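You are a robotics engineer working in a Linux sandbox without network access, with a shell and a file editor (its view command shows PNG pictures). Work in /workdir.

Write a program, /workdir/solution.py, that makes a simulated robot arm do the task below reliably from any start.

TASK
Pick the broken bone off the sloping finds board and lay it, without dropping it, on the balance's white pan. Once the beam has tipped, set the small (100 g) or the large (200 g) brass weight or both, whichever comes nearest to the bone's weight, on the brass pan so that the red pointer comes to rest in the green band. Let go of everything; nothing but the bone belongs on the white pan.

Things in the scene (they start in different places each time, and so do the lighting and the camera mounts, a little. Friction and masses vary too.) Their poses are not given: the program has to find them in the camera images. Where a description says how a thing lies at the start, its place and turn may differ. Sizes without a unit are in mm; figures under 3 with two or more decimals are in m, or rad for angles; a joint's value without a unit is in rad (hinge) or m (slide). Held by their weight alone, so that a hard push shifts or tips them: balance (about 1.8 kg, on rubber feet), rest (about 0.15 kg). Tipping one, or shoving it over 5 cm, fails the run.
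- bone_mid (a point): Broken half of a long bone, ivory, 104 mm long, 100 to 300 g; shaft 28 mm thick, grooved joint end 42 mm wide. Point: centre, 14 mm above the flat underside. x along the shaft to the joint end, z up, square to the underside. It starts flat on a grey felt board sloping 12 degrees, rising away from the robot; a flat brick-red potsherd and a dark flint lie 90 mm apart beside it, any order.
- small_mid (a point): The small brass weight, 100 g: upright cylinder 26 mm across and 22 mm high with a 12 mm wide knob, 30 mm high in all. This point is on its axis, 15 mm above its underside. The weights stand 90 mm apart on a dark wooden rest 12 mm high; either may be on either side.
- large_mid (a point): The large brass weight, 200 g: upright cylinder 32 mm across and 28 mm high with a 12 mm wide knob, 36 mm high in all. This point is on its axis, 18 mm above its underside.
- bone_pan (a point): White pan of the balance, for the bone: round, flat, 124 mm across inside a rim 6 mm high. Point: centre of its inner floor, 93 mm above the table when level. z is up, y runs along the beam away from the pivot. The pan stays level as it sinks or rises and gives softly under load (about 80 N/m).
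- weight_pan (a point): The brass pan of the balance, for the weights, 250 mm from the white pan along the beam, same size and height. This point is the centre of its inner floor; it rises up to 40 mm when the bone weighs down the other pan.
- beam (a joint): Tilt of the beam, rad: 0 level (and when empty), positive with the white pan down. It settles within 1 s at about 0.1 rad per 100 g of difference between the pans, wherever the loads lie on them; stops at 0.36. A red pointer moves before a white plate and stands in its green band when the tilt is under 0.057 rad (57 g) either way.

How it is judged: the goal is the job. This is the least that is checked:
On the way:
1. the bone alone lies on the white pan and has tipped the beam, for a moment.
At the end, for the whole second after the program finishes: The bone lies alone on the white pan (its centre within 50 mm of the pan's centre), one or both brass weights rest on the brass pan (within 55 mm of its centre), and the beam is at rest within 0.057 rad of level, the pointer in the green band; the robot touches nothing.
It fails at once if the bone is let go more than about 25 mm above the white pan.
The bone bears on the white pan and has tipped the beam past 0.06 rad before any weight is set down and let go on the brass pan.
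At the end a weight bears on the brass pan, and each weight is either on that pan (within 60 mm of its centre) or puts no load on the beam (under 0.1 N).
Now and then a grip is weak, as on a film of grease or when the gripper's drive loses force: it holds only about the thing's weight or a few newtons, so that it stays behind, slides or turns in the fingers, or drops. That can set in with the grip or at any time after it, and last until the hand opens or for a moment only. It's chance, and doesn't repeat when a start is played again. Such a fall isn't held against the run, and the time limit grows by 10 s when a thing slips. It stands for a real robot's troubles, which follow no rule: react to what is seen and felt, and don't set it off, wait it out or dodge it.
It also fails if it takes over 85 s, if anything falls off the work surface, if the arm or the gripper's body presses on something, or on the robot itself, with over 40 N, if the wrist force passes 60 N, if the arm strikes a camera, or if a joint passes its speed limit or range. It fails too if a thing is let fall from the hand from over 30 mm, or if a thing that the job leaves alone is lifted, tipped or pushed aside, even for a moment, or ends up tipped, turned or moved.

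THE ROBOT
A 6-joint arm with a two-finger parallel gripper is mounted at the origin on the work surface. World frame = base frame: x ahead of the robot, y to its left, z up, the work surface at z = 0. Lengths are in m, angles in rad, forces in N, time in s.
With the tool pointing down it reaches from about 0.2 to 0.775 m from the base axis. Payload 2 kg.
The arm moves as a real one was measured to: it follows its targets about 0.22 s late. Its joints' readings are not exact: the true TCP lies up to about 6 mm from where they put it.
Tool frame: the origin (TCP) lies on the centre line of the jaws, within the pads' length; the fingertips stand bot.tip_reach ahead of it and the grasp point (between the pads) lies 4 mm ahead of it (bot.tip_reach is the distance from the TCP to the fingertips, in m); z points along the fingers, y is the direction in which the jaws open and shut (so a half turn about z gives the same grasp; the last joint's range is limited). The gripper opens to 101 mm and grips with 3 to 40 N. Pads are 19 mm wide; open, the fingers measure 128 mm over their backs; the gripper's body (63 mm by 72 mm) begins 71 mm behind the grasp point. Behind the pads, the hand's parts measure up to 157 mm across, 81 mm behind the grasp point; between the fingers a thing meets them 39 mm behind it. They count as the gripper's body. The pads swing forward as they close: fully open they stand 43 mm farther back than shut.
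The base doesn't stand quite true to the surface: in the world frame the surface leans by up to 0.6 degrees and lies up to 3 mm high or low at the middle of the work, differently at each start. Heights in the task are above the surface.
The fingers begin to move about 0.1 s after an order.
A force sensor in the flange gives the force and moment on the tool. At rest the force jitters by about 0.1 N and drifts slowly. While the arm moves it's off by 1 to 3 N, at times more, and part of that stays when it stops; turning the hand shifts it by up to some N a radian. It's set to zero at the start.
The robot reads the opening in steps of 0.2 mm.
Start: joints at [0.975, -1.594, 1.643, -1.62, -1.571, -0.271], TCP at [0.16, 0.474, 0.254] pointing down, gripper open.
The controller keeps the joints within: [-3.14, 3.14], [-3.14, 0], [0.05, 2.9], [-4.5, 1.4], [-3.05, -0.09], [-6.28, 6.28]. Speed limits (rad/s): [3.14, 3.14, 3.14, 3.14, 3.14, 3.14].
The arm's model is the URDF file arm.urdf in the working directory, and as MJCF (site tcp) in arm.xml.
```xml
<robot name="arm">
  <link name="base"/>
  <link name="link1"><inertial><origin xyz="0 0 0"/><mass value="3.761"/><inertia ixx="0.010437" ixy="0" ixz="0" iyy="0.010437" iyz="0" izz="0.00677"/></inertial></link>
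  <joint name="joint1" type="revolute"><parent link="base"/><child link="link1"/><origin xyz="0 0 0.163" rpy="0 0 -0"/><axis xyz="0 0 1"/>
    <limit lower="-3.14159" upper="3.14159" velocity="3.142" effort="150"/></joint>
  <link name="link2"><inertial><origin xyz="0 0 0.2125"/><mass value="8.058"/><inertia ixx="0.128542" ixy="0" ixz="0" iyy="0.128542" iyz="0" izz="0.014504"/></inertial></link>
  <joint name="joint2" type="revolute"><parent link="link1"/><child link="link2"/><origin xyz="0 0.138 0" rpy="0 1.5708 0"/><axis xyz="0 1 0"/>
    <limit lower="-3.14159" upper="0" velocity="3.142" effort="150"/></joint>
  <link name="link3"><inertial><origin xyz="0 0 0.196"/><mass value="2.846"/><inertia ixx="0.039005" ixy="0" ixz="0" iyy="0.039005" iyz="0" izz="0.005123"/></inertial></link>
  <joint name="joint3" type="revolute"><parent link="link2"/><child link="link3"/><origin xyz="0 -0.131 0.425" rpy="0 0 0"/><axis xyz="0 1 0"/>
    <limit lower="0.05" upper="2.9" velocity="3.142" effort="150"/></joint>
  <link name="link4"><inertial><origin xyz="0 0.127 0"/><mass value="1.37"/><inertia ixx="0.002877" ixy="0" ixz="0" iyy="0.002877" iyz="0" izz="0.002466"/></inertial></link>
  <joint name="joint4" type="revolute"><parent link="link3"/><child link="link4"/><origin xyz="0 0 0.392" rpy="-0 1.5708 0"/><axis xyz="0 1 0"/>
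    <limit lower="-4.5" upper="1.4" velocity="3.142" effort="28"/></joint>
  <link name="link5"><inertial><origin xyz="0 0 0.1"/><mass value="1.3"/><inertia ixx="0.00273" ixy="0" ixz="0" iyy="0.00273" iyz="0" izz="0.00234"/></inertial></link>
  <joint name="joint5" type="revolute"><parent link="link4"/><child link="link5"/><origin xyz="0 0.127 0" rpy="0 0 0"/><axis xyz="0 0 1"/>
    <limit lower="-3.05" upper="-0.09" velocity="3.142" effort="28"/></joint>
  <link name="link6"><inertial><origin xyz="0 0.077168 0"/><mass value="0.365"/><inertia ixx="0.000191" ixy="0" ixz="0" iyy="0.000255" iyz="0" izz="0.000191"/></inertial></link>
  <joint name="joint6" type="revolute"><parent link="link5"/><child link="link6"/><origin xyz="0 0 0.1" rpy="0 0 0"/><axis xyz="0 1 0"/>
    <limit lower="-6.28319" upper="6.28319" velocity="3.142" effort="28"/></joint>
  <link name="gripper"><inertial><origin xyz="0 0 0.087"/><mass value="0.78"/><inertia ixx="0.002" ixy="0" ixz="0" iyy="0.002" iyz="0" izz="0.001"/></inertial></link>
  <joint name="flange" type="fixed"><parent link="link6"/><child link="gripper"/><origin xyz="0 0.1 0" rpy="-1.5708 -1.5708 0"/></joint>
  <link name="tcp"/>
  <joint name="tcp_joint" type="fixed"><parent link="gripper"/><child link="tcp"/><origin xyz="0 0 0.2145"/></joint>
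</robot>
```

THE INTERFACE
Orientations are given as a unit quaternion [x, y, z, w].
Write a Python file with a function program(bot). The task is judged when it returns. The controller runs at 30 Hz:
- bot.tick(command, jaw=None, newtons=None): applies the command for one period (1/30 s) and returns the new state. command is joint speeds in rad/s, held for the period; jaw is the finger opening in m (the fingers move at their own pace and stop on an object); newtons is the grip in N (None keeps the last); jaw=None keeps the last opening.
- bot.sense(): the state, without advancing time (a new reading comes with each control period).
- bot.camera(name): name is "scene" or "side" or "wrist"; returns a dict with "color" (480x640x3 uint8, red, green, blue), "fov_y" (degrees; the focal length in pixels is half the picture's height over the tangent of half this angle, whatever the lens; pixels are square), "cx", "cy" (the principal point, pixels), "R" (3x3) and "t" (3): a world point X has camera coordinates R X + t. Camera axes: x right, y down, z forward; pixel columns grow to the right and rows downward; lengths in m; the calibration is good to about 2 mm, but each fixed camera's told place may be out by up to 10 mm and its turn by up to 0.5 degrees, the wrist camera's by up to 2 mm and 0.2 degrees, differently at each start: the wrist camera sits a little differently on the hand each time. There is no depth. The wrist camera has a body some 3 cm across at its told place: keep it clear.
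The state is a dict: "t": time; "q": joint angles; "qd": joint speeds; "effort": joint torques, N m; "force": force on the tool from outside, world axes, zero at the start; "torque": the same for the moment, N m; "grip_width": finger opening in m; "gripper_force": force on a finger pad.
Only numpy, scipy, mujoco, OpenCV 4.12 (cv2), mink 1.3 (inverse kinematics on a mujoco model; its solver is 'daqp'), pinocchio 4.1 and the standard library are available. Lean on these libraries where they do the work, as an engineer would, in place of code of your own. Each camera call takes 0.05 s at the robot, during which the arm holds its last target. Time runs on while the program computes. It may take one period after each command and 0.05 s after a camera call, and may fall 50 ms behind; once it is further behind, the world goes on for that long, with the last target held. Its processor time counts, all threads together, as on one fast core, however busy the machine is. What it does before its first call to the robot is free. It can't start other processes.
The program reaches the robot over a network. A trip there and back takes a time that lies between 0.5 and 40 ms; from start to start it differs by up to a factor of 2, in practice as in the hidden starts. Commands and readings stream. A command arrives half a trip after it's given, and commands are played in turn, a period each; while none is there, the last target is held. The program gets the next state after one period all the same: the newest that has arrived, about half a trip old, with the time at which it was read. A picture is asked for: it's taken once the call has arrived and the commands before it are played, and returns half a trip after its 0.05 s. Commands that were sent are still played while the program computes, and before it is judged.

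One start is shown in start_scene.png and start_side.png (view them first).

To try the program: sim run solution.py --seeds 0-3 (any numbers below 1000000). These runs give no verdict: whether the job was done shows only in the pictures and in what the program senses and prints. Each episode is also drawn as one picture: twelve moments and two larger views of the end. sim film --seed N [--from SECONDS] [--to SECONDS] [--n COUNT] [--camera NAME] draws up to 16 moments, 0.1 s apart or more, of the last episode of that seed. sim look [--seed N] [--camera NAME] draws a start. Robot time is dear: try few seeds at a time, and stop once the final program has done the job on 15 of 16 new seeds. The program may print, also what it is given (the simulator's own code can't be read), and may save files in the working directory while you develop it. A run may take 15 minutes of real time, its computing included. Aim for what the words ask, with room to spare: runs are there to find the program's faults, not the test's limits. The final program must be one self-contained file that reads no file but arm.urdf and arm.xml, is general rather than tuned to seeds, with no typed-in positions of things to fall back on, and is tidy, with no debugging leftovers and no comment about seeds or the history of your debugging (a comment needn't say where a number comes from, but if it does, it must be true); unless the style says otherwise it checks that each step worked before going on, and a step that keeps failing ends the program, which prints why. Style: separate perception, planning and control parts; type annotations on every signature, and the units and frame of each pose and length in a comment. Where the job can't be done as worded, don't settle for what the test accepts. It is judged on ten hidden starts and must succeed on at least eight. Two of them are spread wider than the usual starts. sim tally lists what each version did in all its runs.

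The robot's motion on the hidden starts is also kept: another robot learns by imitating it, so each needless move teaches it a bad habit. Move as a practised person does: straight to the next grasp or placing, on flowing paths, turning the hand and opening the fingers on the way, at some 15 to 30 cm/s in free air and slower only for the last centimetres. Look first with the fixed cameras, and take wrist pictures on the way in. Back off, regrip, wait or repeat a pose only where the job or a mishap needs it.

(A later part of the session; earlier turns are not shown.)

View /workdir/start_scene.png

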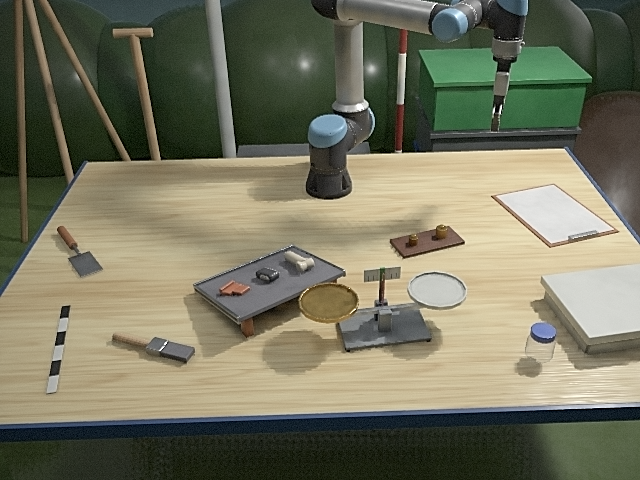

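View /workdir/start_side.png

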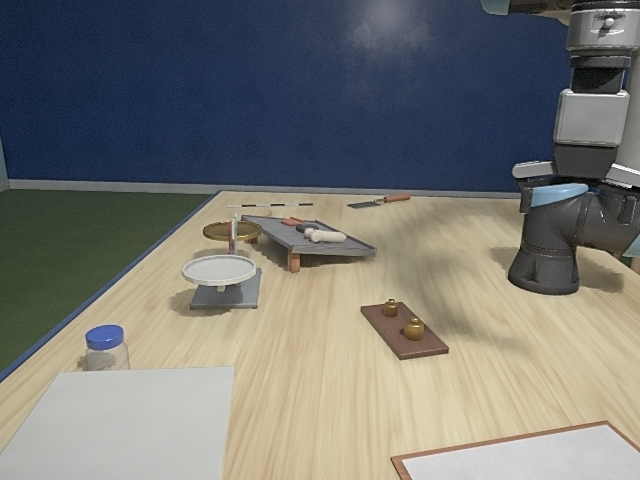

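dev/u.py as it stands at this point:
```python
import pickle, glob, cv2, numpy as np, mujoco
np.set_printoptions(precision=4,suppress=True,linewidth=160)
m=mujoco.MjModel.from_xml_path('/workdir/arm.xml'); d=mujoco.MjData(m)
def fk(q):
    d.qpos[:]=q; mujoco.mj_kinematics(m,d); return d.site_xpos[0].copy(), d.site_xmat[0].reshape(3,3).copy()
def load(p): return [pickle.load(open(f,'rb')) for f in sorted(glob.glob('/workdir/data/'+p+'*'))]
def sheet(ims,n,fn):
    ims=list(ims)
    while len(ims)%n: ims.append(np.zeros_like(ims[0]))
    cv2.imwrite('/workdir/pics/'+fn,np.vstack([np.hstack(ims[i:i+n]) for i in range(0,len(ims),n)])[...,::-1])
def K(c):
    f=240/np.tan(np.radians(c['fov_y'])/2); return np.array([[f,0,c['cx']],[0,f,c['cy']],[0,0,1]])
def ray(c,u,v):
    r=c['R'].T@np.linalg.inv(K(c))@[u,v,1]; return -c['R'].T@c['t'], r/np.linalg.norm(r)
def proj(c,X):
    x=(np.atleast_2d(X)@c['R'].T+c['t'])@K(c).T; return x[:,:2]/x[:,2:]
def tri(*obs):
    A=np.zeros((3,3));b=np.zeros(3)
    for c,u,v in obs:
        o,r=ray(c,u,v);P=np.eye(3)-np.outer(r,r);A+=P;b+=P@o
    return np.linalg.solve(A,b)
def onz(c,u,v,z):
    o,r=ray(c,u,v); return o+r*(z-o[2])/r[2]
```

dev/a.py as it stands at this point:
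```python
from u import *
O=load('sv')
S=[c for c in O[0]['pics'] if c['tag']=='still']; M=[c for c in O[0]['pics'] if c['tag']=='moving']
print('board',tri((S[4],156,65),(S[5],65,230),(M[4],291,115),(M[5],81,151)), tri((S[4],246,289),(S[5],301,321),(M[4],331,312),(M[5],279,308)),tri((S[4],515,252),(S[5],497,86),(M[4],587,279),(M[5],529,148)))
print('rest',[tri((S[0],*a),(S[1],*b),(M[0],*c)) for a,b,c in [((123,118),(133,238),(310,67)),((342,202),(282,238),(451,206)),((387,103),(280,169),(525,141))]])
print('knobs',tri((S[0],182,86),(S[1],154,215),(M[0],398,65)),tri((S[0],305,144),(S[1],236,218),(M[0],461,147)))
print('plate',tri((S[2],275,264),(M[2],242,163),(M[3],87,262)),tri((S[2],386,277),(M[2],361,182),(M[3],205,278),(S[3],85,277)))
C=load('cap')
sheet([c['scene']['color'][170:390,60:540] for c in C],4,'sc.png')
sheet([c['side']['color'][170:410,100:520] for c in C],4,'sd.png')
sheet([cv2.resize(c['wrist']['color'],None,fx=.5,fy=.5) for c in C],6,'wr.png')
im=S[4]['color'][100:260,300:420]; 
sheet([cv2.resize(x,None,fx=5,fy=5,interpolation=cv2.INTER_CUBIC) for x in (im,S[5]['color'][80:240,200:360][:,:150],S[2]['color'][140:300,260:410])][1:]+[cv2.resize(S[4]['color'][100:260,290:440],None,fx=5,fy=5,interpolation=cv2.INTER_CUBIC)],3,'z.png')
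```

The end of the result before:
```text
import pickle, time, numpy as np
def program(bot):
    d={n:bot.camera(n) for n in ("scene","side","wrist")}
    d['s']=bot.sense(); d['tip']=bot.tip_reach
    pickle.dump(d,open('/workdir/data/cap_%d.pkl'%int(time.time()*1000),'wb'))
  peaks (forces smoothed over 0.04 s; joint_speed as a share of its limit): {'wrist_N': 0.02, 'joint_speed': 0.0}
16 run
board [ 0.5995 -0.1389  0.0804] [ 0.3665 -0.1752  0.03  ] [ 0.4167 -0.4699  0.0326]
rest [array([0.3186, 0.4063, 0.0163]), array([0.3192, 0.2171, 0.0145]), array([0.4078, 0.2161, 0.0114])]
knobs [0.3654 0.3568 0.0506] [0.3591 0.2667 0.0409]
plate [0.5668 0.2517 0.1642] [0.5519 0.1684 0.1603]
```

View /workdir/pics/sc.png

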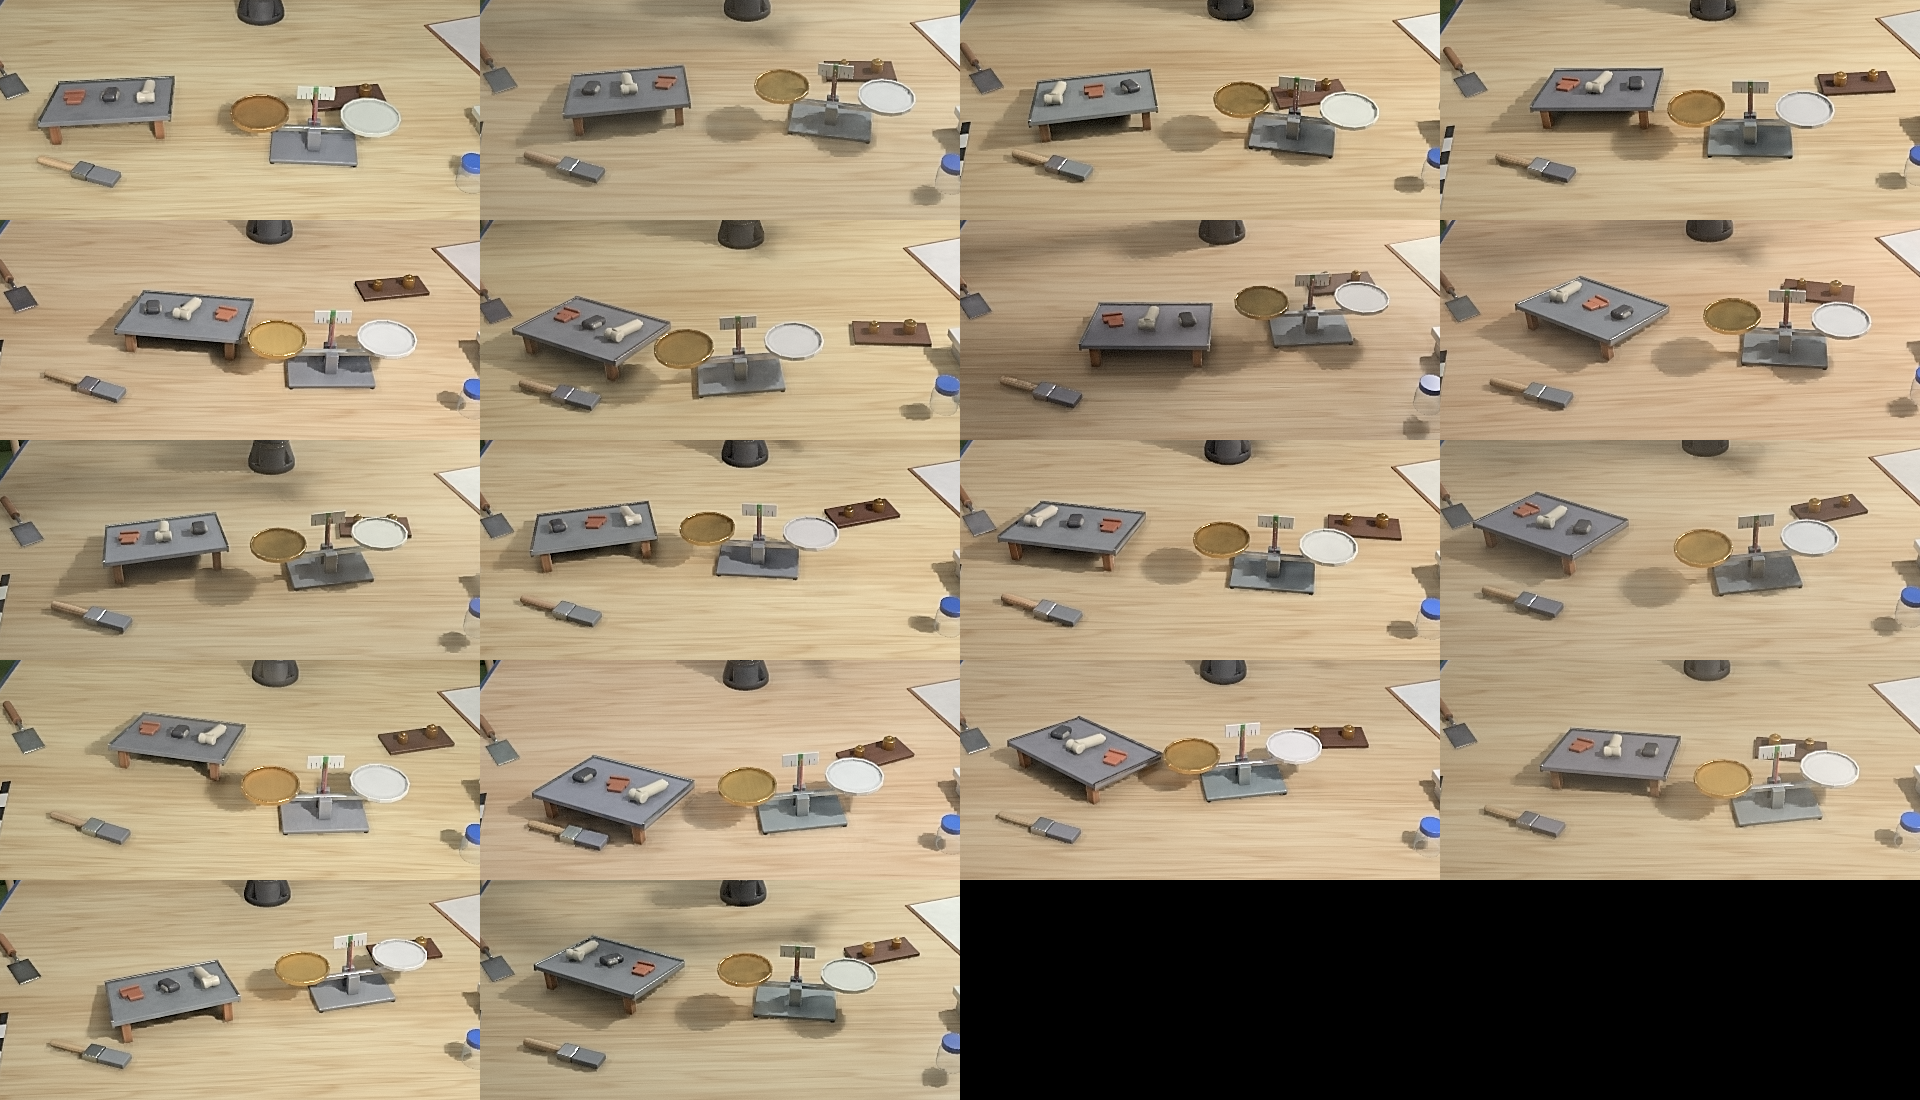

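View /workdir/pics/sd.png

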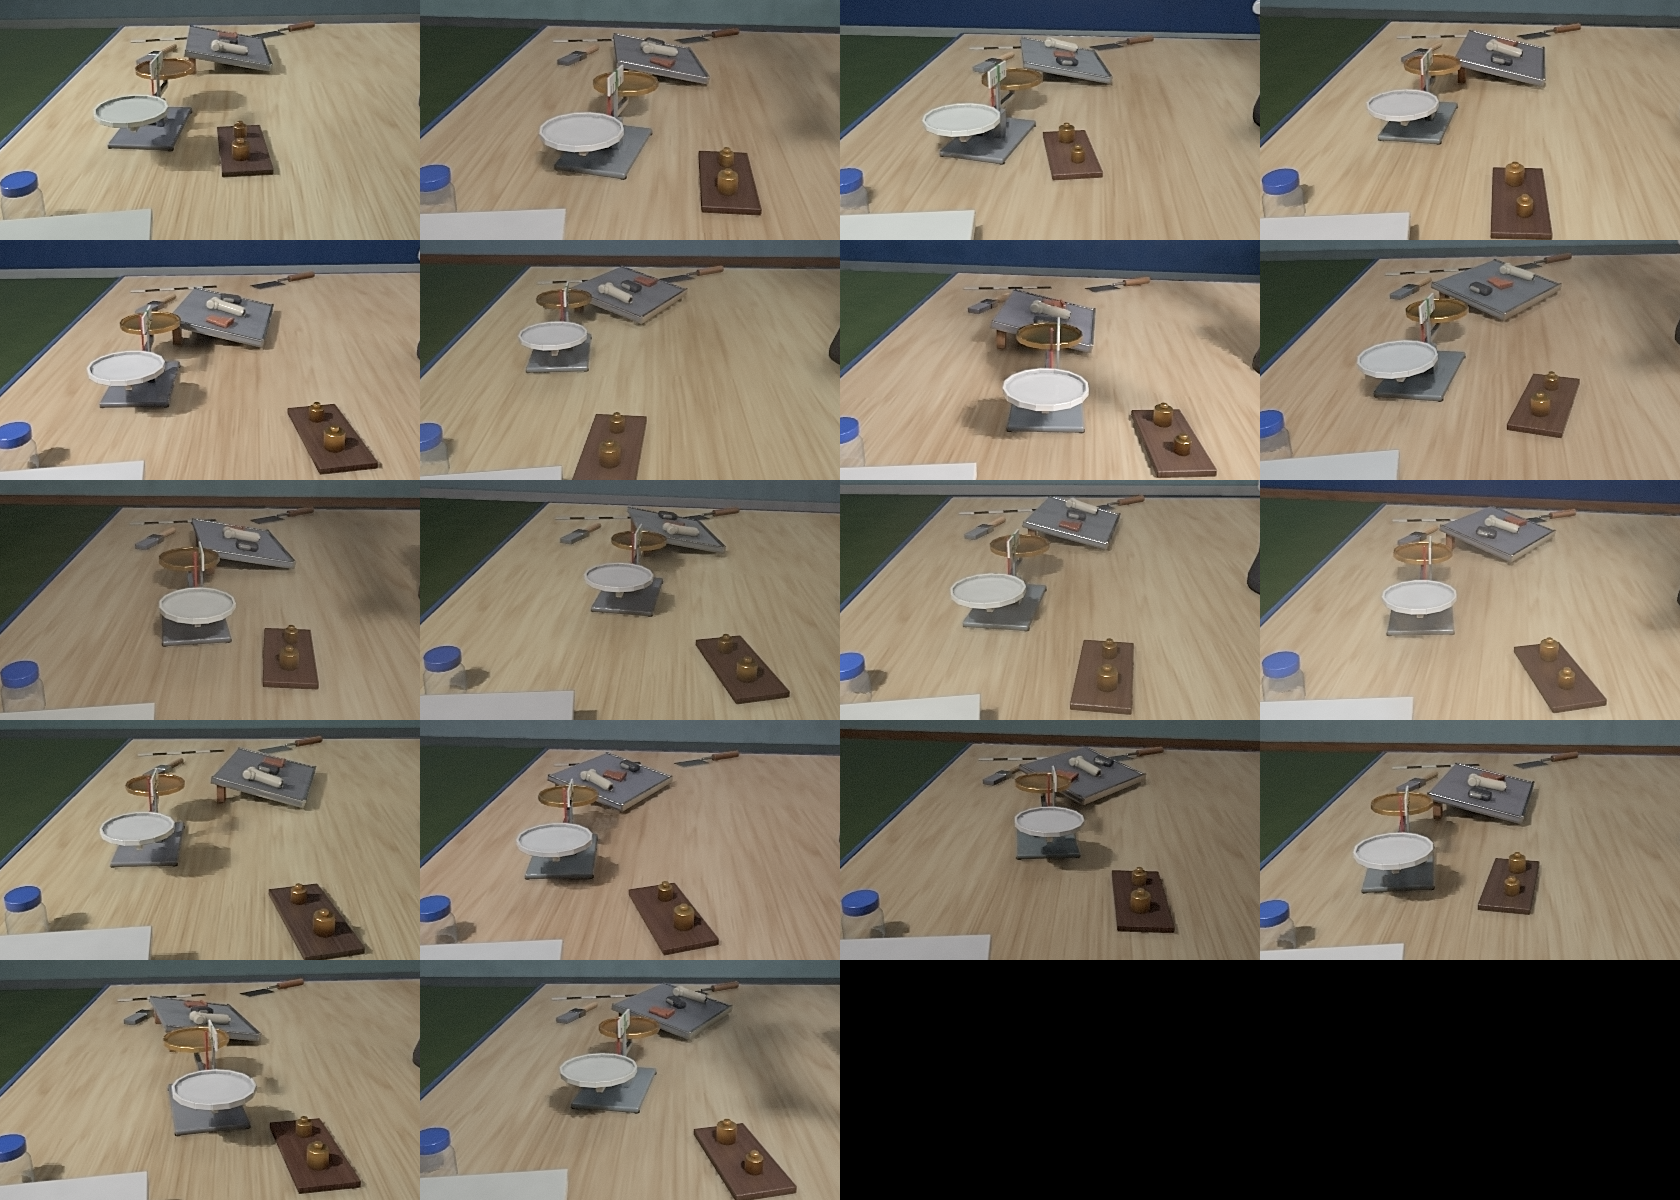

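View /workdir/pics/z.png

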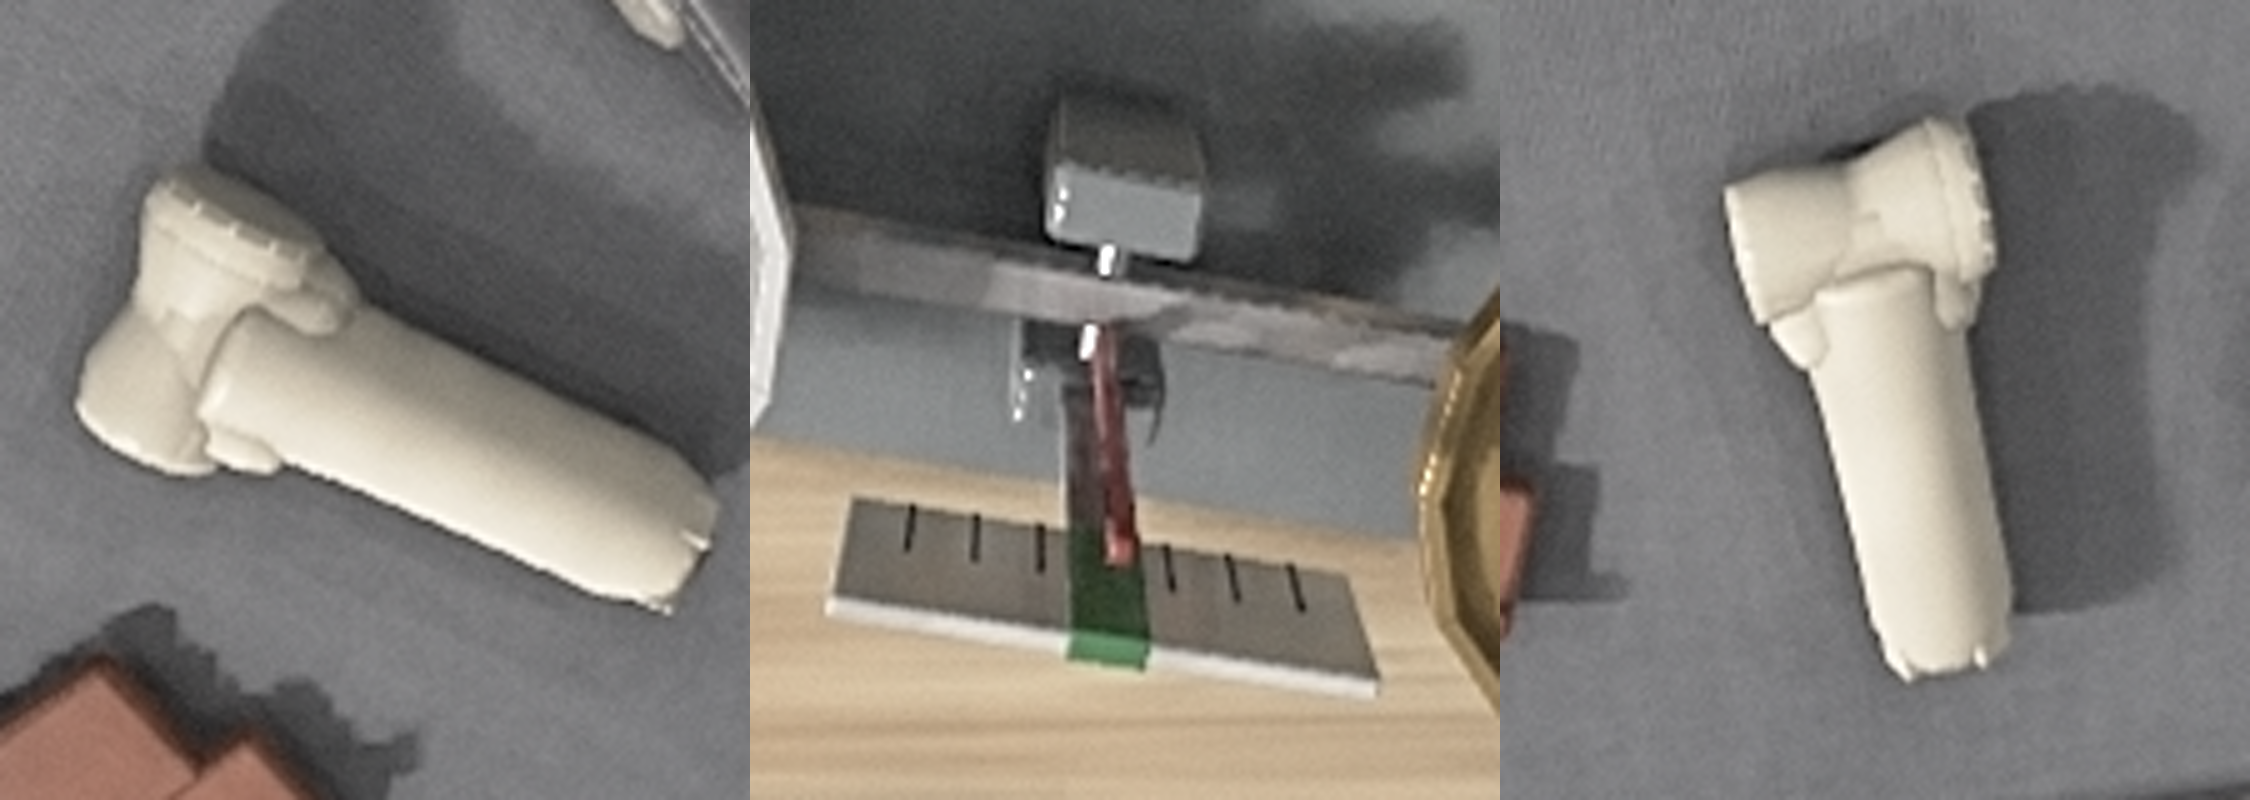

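```bash
cd /workdir; cat > dev/a.py <<'E'
from u import *
O=load('sv');C=load('cap')
def feat(im):
    f=np.log(cv2.GaussianBlur(im.astype(np.float32),(0,0),.8)+4)
    return f[...,0]-f[...,2], f[...,0]-f[...,1]
def viz(im):
    w,r=feat(im)
    a=cv2.applyColorMap(np.clip((w+.2)/1.4*255,0,255).astype(np.uint8),cv2.COLORMAP_TURBO)[...,::-1]
    b=cv2.applyColorMap(np.clip((w-2*r+.3)/1.0*255,0,255).astype(np.uint8),cv2.COLORMAP_TURBO)[...,::-1]
    return [im,a,b]
S=[c for o in O for c in o['pics'] if c['tag']=='still']
sheet(sum([viz(S[i]['color']) for i in (0,3,9,11)],[]),3,'z.png')
sheet(sum([viz(C[i][n]['color'][170:410,60:540]) for i in (0,6,8,13,14,15) for n in ('scene','side')],[]),6,'z2.png')
E
python dev/a.py
```

View /workdir/pics/z.png

View /workdir/pics/z2.png

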